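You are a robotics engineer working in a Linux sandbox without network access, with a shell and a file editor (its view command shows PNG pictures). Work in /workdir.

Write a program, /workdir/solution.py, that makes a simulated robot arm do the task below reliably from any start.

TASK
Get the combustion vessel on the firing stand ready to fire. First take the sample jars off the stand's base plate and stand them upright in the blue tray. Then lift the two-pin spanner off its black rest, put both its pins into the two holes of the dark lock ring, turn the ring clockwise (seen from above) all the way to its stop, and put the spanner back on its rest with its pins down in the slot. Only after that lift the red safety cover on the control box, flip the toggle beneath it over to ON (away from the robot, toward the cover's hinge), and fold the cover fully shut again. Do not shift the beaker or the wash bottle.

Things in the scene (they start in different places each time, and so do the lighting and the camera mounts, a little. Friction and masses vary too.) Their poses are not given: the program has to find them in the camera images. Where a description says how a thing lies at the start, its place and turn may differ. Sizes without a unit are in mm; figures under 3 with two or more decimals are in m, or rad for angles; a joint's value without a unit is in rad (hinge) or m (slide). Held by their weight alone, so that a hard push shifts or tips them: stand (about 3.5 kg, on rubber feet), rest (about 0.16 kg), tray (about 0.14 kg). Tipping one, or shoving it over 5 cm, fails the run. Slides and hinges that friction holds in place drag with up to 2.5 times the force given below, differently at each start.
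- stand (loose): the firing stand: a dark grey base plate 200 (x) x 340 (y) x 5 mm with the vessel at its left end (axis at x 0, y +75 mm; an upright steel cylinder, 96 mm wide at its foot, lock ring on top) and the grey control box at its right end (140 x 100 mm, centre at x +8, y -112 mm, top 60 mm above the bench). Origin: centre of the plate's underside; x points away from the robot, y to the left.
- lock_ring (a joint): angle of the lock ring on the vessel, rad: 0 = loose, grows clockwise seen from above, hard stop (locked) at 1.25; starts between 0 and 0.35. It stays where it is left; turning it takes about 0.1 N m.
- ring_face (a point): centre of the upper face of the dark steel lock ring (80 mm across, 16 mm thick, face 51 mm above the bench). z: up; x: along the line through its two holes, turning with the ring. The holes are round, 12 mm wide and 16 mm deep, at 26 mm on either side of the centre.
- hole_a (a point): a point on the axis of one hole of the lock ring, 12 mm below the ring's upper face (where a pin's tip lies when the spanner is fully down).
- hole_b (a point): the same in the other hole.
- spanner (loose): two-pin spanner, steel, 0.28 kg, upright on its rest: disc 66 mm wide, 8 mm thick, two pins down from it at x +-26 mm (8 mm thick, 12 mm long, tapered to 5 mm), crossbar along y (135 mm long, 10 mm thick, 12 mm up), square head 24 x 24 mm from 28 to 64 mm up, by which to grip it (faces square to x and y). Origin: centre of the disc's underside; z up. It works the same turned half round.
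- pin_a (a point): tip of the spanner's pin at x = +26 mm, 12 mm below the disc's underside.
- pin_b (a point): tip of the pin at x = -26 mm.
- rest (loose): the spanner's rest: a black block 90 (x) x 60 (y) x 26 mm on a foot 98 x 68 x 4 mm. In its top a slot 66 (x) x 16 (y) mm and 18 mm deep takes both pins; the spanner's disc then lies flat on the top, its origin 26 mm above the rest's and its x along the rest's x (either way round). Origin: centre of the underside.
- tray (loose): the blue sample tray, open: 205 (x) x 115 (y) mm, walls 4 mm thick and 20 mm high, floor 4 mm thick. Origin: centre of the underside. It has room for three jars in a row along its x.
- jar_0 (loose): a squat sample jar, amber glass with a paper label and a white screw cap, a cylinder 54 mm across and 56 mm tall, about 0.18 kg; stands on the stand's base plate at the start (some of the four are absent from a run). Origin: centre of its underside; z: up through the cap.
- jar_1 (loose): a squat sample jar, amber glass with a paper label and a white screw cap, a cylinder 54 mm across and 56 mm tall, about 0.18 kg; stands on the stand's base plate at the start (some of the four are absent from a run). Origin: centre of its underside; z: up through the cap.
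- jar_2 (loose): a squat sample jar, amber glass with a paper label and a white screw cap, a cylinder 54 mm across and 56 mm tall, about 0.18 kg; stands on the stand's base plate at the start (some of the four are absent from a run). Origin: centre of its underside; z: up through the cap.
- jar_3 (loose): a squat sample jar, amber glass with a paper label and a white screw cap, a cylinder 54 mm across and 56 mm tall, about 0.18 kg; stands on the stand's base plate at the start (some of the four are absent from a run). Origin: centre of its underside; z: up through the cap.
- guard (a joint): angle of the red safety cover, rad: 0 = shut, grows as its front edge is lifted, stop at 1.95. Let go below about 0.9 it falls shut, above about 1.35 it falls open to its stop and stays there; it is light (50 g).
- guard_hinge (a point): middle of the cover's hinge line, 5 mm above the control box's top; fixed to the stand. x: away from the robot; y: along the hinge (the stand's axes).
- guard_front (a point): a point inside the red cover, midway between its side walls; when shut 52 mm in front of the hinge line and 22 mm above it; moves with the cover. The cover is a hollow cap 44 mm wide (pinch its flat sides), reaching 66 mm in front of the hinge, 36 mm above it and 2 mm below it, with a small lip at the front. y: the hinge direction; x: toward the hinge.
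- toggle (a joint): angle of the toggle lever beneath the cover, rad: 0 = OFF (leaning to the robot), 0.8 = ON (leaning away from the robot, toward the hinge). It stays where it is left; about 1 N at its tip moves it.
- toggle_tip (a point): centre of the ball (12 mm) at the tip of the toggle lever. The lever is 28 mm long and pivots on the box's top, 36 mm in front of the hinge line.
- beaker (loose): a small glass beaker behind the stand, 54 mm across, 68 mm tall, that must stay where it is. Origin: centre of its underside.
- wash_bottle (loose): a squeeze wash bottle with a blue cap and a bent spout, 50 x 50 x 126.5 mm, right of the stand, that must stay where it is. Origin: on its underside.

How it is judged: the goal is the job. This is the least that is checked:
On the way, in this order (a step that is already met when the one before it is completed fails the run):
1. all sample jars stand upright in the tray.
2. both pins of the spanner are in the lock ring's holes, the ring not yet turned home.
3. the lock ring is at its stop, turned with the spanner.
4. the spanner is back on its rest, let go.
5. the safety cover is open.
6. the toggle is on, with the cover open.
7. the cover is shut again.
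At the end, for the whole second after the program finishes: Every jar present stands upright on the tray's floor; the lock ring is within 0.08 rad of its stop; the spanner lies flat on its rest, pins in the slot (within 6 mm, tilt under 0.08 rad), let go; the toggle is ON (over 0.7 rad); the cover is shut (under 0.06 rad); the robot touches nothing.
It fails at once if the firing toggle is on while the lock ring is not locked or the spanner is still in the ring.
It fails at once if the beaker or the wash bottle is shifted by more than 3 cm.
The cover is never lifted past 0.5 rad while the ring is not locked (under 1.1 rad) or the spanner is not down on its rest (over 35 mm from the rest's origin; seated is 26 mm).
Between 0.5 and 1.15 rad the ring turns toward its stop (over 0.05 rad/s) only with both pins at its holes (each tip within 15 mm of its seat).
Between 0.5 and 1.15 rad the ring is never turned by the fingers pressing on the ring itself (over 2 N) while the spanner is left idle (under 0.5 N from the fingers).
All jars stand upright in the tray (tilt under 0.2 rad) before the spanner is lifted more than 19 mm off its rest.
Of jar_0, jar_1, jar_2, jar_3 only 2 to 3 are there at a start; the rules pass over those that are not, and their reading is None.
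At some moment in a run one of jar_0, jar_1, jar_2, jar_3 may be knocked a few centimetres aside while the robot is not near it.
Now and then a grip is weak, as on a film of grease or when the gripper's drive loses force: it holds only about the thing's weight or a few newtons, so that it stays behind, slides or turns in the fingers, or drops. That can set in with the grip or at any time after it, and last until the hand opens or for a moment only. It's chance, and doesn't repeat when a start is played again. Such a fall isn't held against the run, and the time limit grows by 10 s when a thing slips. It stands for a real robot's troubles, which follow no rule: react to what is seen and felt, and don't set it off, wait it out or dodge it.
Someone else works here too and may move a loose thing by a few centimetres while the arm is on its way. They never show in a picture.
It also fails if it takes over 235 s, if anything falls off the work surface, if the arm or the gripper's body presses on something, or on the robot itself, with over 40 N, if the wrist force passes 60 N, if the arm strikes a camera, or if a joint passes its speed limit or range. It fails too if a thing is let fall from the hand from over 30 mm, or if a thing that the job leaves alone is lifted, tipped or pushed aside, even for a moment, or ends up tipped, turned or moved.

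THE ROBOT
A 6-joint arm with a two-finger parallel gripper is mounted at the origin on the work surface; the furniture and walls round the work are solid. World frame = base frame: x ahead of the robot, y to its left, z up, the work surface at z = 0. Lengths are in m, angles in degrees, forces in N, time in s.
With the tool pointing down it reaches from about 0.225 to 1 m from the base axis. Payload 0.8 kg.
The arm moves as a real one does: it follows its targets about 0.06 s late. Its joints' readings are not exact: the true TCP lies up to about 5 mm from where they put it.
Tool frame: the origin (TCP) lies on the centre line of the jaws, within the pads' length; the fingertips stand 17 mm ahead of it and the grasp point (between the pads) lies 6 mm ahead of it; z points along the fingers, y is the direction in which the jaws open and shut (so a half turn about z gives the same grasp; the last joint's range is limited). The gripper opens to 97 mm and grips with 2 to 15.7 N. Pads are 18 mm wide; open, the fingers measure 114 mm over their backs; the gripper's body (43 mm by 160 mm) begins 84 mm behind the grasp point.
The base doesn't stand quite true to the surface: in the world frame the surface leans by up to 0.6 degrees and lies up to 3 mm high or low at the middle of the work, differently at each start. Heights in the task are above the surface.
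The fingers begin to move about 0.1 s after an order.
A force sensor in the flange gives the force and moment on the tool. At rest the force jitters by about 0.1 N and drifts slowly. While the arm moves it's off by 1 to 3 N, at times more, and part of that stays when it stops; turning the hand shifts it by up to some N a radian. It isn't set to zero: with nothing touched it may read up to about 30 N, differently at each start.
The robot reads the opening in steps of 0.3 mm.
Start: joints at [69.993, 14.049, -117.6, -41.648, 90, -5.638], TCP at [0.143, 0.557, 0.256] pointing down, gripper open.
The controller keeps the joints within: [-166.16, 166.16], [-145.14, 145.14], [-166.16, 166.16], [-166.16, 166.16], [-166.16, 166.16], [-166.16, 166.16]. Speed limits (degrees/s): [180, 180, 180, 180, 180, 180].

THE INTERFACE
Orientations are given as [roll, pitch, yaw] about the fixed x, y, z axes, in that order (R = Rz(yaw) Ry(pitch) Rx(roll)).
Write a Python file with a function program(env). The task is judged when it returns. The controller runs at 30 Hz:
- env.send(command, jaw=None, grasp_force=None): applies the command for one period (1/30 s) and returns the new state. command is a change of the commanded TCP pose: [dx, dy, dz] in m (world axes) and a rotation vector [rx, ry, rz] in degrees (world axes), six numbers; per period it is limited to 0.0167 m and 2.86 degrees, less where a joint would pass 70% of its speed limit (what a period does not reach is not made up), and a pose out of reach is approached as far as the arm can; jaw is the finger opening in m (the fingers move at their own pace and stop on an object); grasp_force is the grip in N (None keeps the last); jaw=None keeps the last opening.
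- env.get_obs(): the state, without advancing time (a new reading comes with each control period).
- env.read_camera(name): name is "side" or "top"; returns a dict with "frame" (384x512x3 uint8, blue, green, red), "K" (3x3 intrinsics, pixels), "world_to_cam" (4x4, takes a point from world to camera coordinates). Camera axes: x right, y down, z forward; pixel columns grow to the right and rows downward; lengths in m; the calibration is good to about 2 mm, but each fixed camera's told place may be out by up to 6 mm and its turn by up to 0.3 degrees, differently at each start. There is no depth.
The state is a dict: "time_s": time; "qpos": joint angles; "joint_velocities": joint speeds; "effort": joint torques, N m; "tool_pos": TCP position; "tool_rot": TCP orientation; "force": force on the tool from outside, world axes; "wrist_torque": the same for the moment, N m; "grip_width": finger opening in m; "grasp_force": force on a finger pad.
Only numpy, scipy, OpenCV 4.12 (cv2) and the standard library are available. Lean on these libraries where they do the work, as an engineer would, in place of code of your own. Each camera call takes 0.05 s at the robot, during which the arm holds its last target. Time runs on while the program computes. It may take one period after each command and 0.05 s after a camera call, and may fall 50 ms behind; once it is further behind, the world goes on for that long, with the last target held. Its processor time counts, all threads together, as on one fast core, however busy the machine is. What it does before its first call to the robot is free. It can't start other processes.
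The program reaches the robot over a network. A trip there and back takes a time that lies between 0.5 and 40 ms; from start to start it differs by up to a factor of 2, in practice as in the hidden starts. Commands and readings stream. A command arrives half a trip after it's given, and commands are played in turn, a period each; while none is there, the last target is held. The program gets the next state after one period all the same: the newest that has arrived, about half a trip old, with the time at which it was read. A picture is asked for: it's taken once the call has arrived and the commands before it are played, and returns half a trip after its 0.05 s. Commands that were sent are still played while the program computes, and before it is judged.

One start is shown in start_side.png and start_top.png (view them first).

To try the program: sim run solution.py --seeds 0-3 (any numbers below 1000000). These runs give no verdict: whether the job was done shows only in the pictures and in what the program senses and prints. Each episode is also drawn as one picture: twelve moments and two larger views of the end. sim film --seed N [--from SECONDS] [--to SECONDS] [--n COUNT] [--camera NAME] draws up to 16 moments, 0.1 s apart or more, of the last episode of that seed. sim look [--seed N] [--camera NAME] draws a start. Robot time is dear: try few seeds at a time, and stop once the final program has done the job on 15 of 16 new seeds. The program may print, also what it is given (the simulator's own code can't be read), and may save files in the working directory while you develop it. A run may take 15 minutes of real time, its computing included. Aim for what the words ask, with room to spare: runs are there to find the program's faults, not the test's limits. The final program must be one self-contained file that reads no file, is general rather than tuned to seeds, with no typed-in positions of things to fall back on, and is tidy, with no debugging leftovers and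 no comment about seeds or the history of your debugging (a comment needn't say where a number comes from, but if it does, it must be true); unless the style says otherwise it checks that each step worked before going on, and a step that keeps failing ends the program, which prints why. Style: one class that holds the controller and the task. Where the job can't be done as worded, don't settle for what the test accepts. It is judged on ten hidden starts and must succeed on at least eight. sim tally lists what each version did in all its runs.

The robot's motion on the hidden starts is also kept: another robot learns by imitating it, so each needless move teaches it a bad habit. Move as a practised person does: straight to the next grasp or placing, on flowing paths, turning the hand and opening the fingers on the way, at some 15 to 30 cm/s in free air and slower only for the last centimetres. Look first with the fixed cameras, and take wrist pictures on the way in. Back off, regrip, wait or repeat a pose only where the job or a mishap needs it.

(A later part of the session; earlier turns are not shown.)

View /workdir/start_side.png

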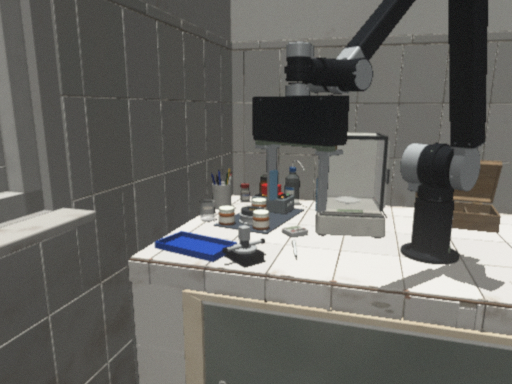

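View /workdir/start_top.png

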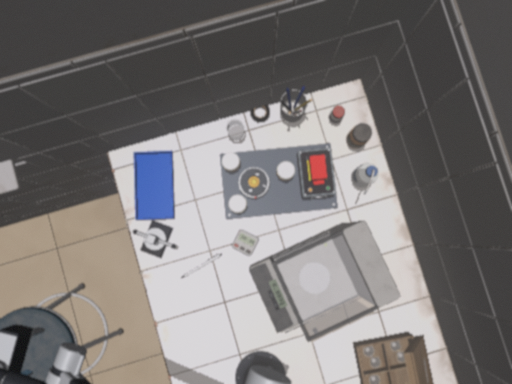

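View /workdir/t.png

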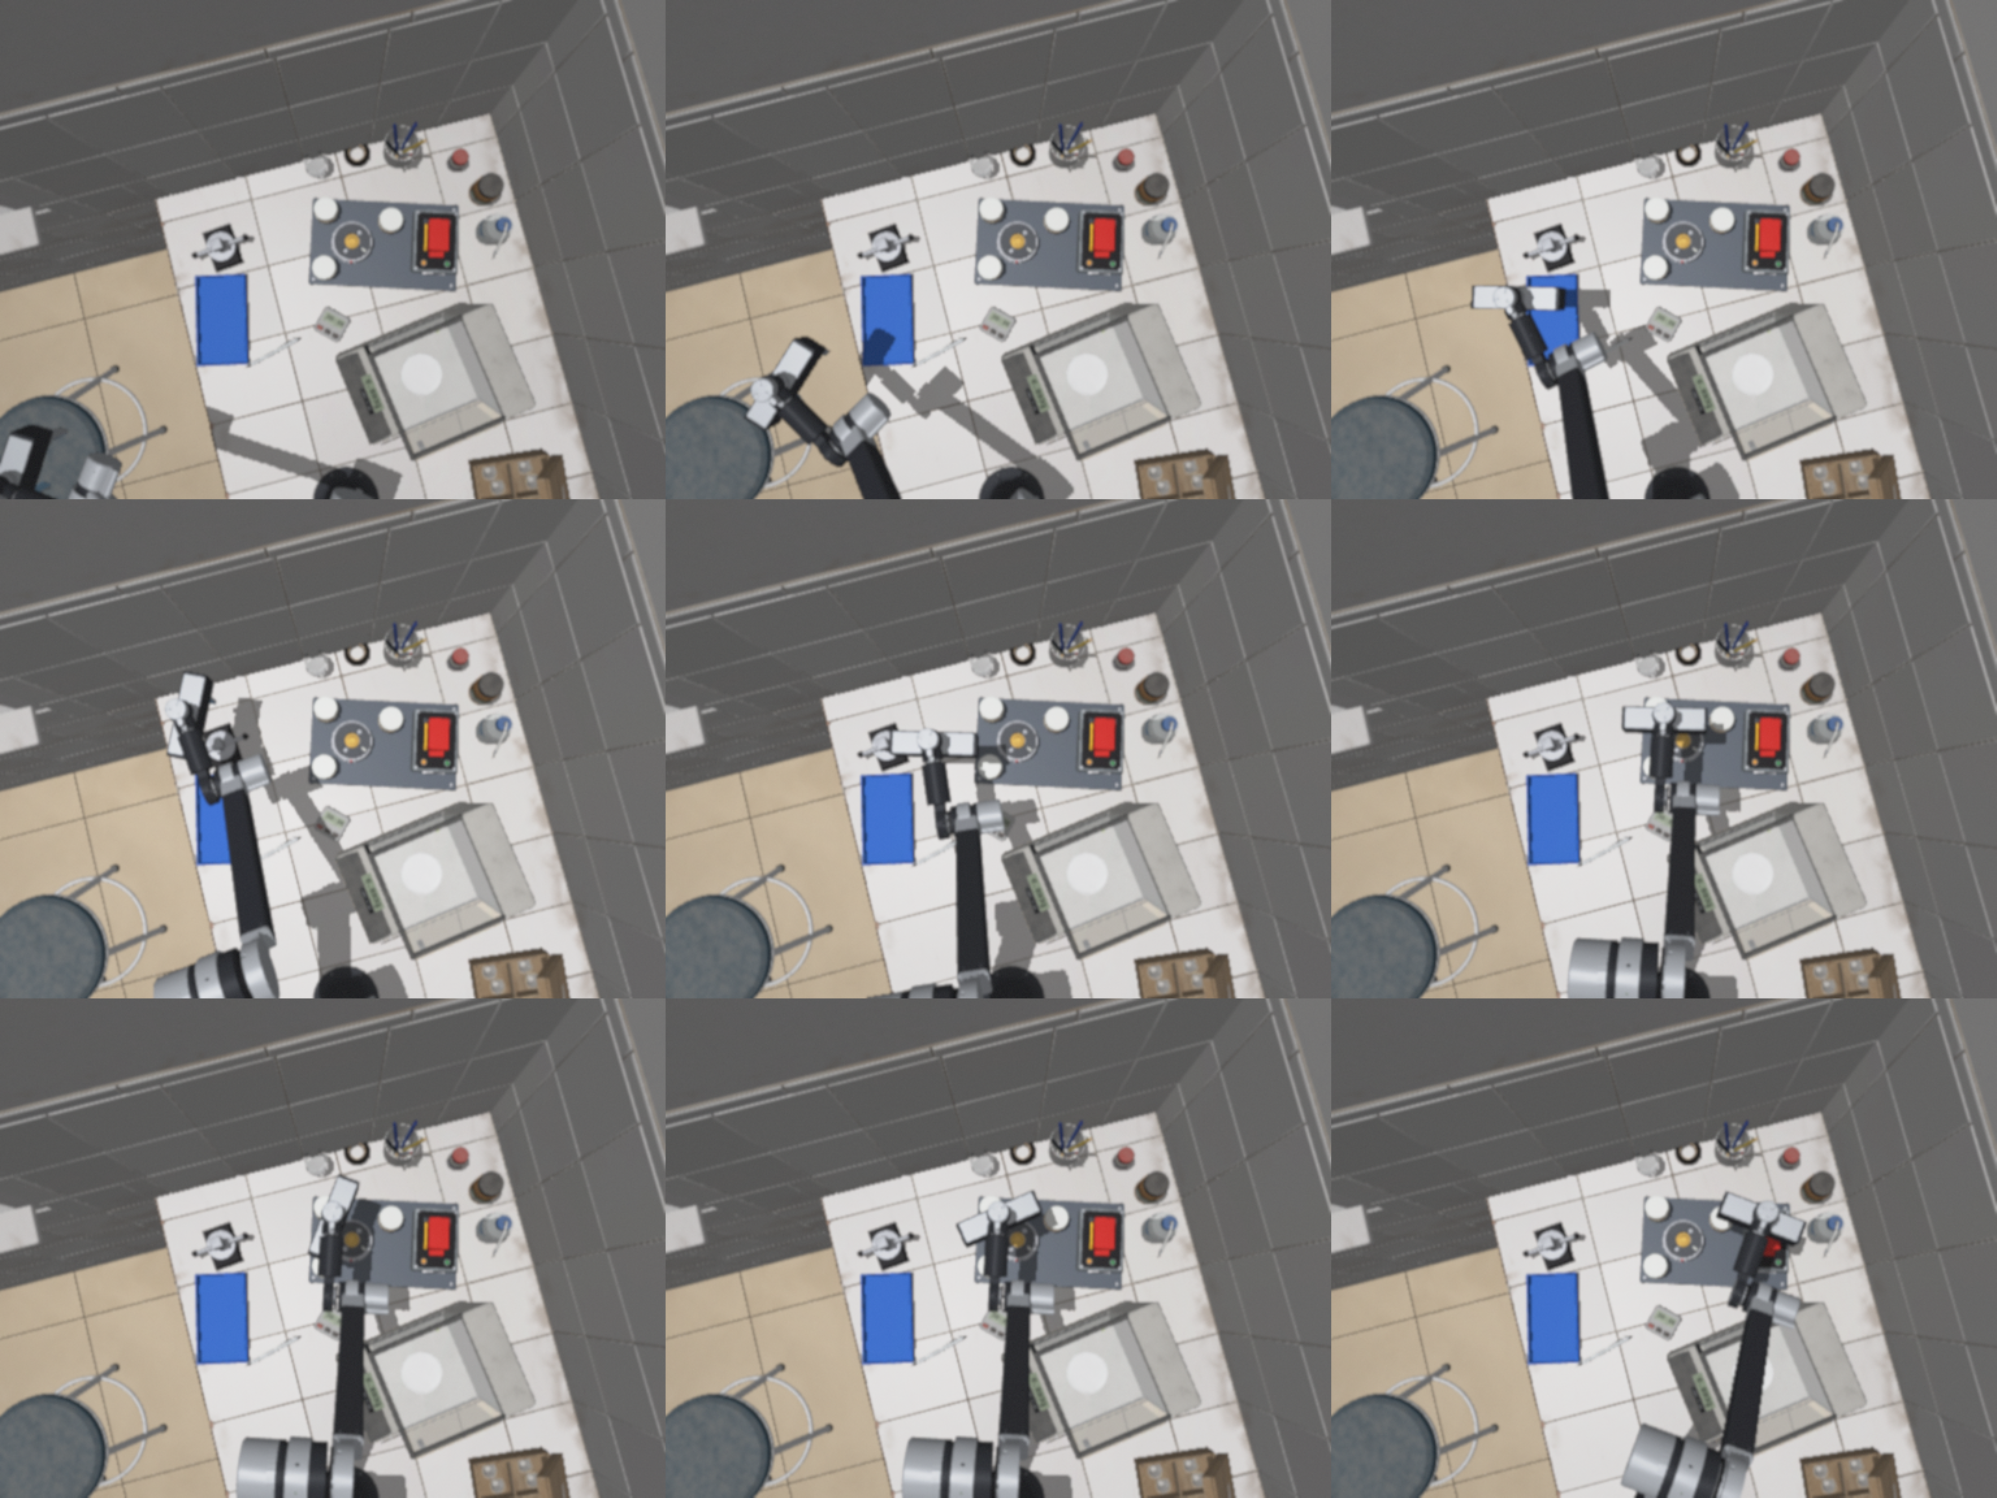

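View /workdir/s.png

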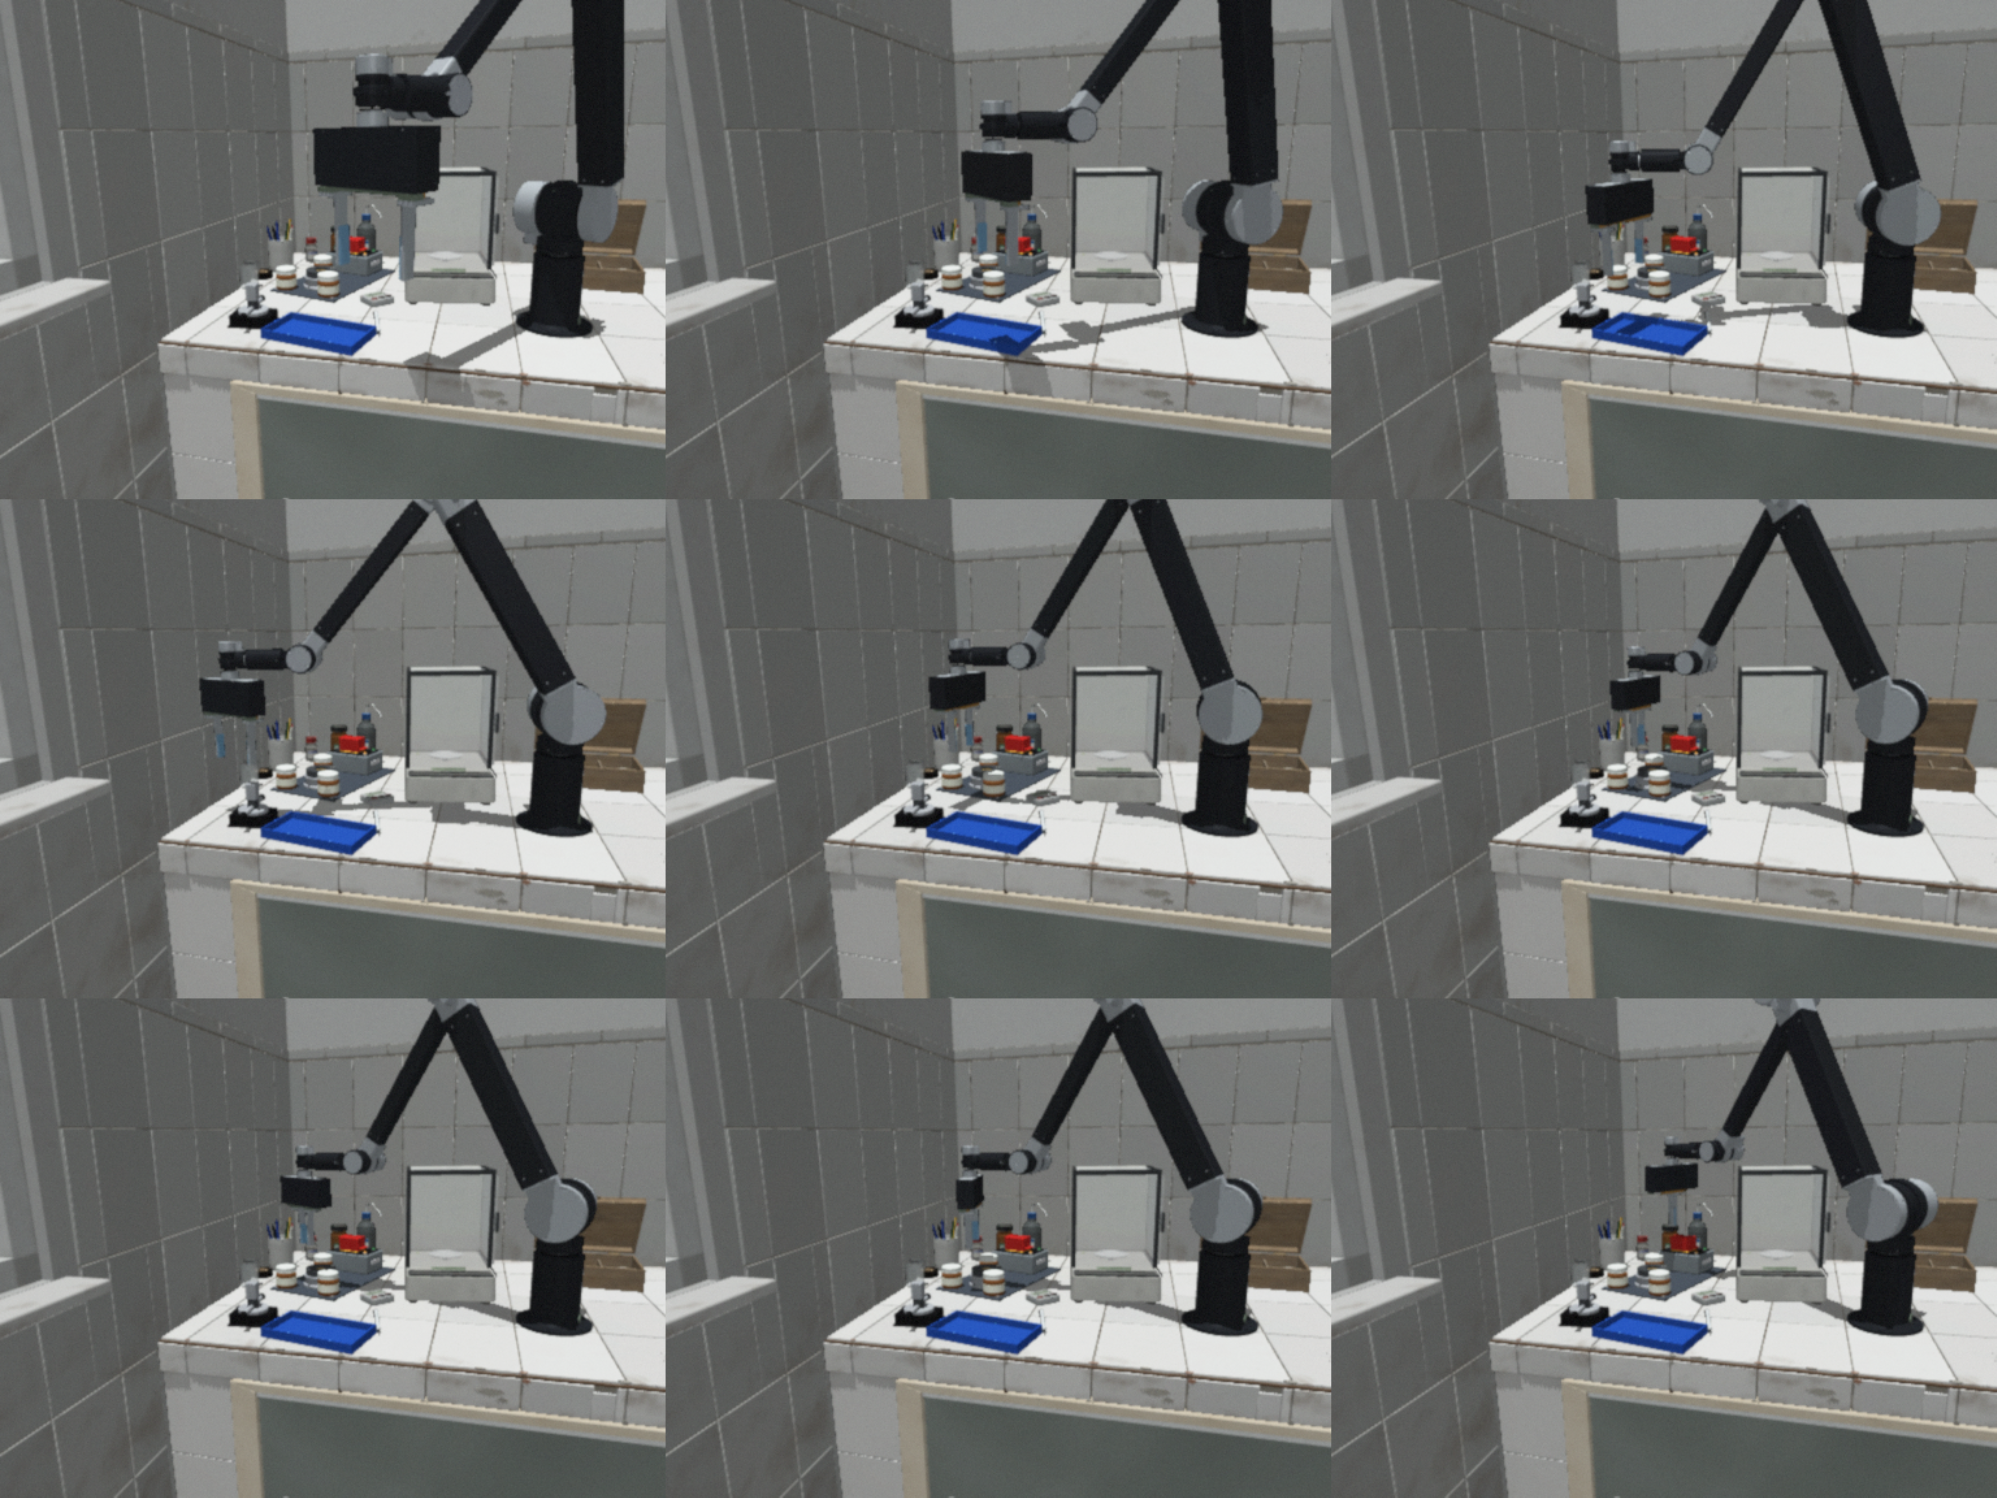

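```bash
cd /workdir; cat > ut.py <<'E'
import cv2,pickle,glob,numpy as np
from scipy.spatial.transform import Rotation as R
np.set_printoptions(precision=4,suppress=True,linewidth=200)
def rect(c,org,yaw,hx,hy,res=.00033):
    P=c['K']@c['world_to_cam'][:3]
    ex=np.array([np.cos(yaw),np.sin(yaw),0]);ey=np.array([-np.sin(yaw),np.cos(yaw),0])
    A=np.zeros((4,3));A[:3,0]=-ey*res;A[:3,1]=-ex*res;A[:3,2]=np.array(org)+hx*ex+hy*ey;A[3,2]=1
    return cv2.warpPerspective(c['frame'],P@A,(int(2*hy/res),int(2*hx/res)),flags=cv2.INTER_CUBIC|cv2.WARP_INVERSE_MAP)
def grid(L,n):
    L=L+[L[0]*0]*(-len(L)%n)
    return np.vstack([np.hstack(L[i:i+n]) for i in range(0,len(L),n)])
def cross(im):
    im=im.copy();h,w=im.shape[:2];cv2.drawMarker(im,(w//2,h//2),(0,0,255),cv2.MARKER_CROSS,12,1);return im
E
python3 -c "
from ut import *
log,P=pickle.load(open('data/ex.pkl','rb'))
L=[];S=[]
for o,t,s in P:
    L.append(cross(rect(t,o['tool_pos']+[0,0,.15],np.radians(o['tool_rot'][2]),.07,.11)))
    u=s['K']@s['world_to_cam'][:3]@np.r_[o['tool_pos']+[0,0,.1],1];z=u[2];u=u[:2]/z
    k=5*z
    S.append(cv2.warpAffine(s['frame'],np.array([[k,0,250-k*u[0]],[0,k,300-k*u[1]]]),(500,600),flags=cv2.INTER_CUBIC))
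cv2.imwrite('t.png',grid(L,3));cv2.imwrite('s.png',grid(S[:8],4))
"
```

View /workdir/t.png

View /workdir/s.png

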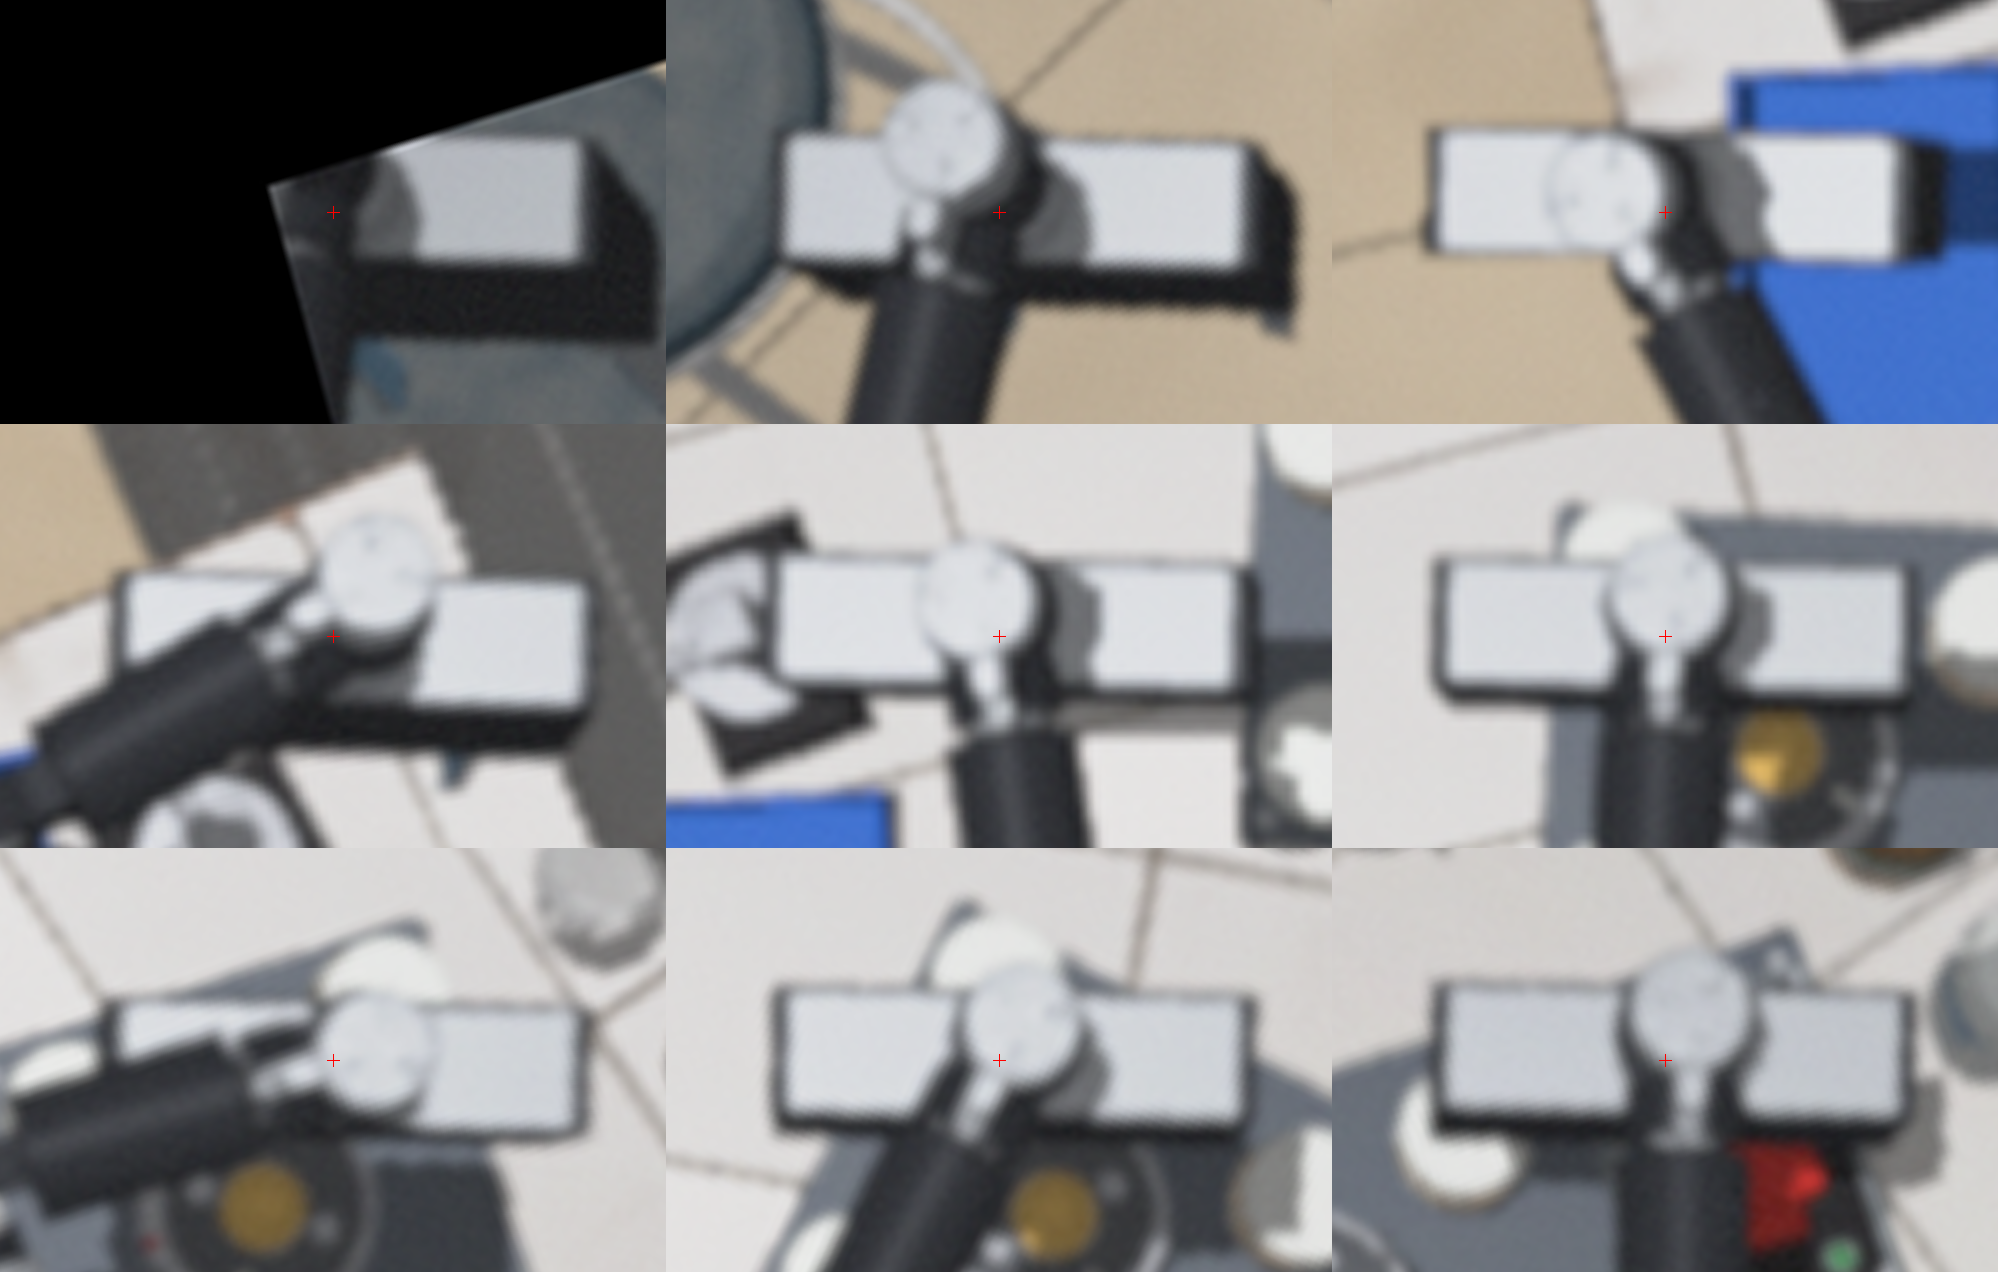

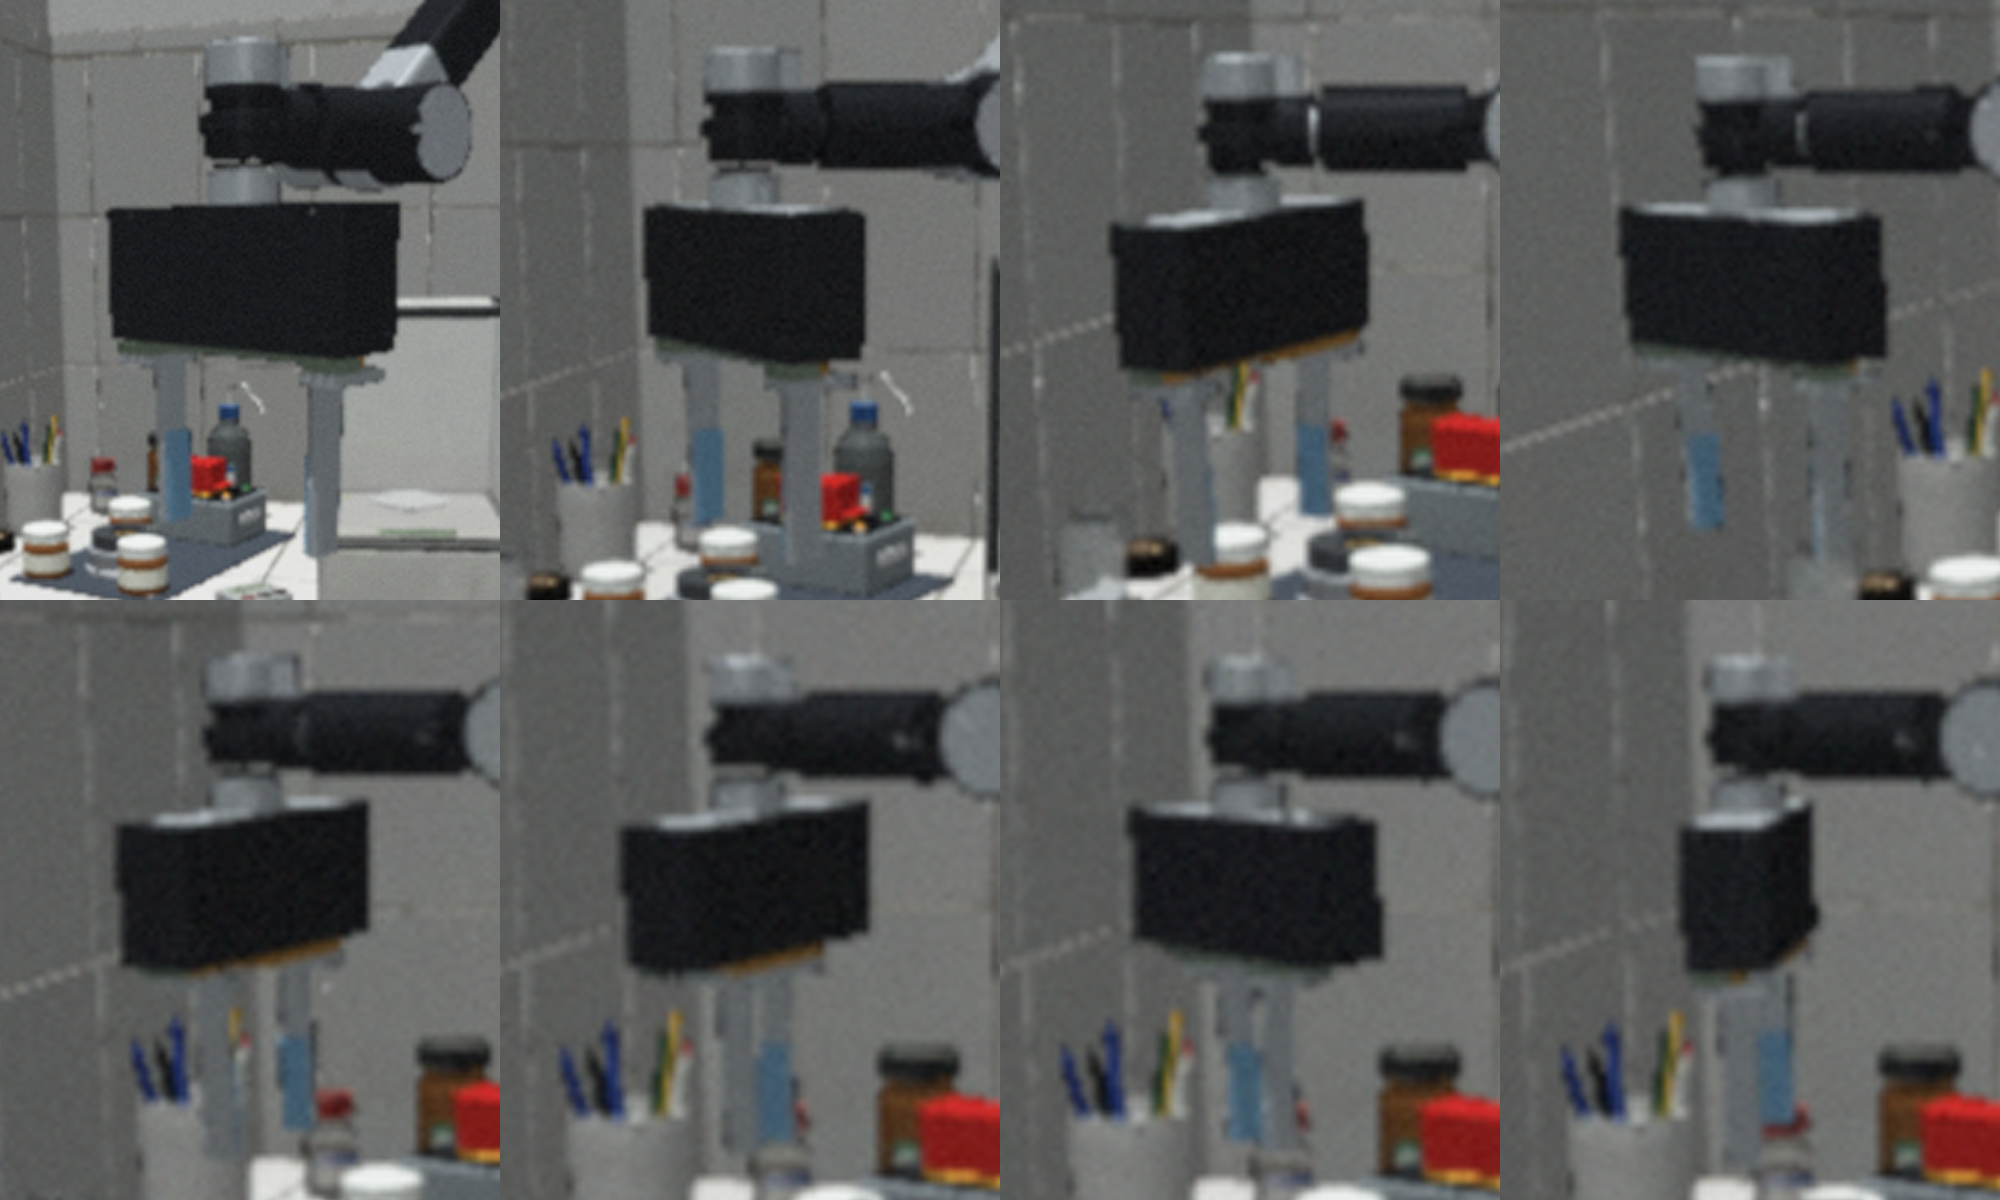

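```bash
cd /workdir; cat >> ut.py <<'E'
def starts(): return [pickle.load(open(f,'rb')) for f in sorted(glob.glob('data/g_*'))]
def back(c,u,z):
    P=c['K']@c['world_to_cam'][:3];H=np.c_[P[:,:2],P[:,2]*z+P[:,3]];q=np.linalg.solve(H,[u[0],u[1],1]);return q[:2]/q[2]
E
cat > a1.py <<'E'
from ut import *
L=[];M=[]
for d in starts():
    c=d['top'][0];f=c['frame'].astype(int);b,g,r=f[...,0],f[...,1],f[...,2]
    def blob(m,z,k=0):
        n,l,s,ce=cv2.connectedComponentsWithStats(m.astype(np.uint8));i=1+np.argsort(-s[1:,4])[k];return back(c,ce[i],z)
    cov=blob((r>1.8*g)&(r>100),.1);tr=blob(b>r+60,.01)
    m=(r>b+70)&(g>b+40)&(r>g+15);m[:,:150]=0;m[250:]=0;m=cv2.morphologyEx(m.astype(np.uint8),cv2.MORPH_OPEN,np.ones((4,4)))
    br=blob(m,.051);v=br-cov;yaw=np.arctan2(v[1],v[0])-np.pi/2
    m=(f.max(2)<100).astype(np.uint8);m[:,200:]=0;m[:,:125]=0;m[:160]=0;m[280:]=0
    re=blob(cv2.morphologyEx(m,cv2.MORPH_CLOSE,np.ones((15,15))),.02)
    print(cov,br,np.degrees(yaw).round(1),np.linalg.norm(v).round(4),tr,re, back(c,(0,0),0)*0, d['obs']['force'])
    L.append(rect(c,np.r_[br+.075*np.array([np.sin(yaw),-np.cos(yaw)]),.051],yaw,.12,.19,.0004));M.append(rect(c,np.r_[re,.026],0,.08,.1,.0004))
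cv2.imwrite('t.png',grid(L[:6],2));cv2.imwrite('s.png',grid(M,4))
E
python3 a1.py
```

View /workdir/t.png

View /workdir/s.png

```text
[ 0.589  -0.1967] [ 0.582  -0.0122] 2.2 0.1846 [0.4069 0.2882] [0.5752 0.2764] [0. 0.] [  8.6577  16.7042 -27.9836]
[ 0.5517 -0.1187] [0.5739 0.0633] -7.0 0.1834 [0.5279 0.2902] [0.366  0.2792] [0. 0.] [  2.5053 -15.8789  -7.2147]
[ 0.6345 -0.1512] [0.5826 0.0268] 16.3 0.1854 [0.4   0.278] [0.5616 0.269 ] [0. 0.] [ 7.8706 -0.0463  0.7064]
[ 0.6167 -0.133 ] [0.5911 0.0479] 8.0 0.1827 [0.5468 0.289 ] [0.3825 0.2794] [0. 0.] [ -0.6467  -6.0884 -24.0026]
Traceback (most recent call last):
  File "/workdir/a1.py", line 9, in <module>
    br=blob(m,.051);v=br-cov;yaw=np.arctan2(v[1],v[0])-np.pi/2
  File "/workdir/a1.py", line 6, in blob
    n,l,s,ce=cv2.connectedComponentsWithStats(m.astype(np.uint8));i=1+np.argsort(-s[1:,4])[k];return back(c,ce[i],z)
                                                                      ~~~~~~~~~~~~~~~~~~~~^^^
IndexError: index 0 is out of bounds for axis 0 with size 0
```

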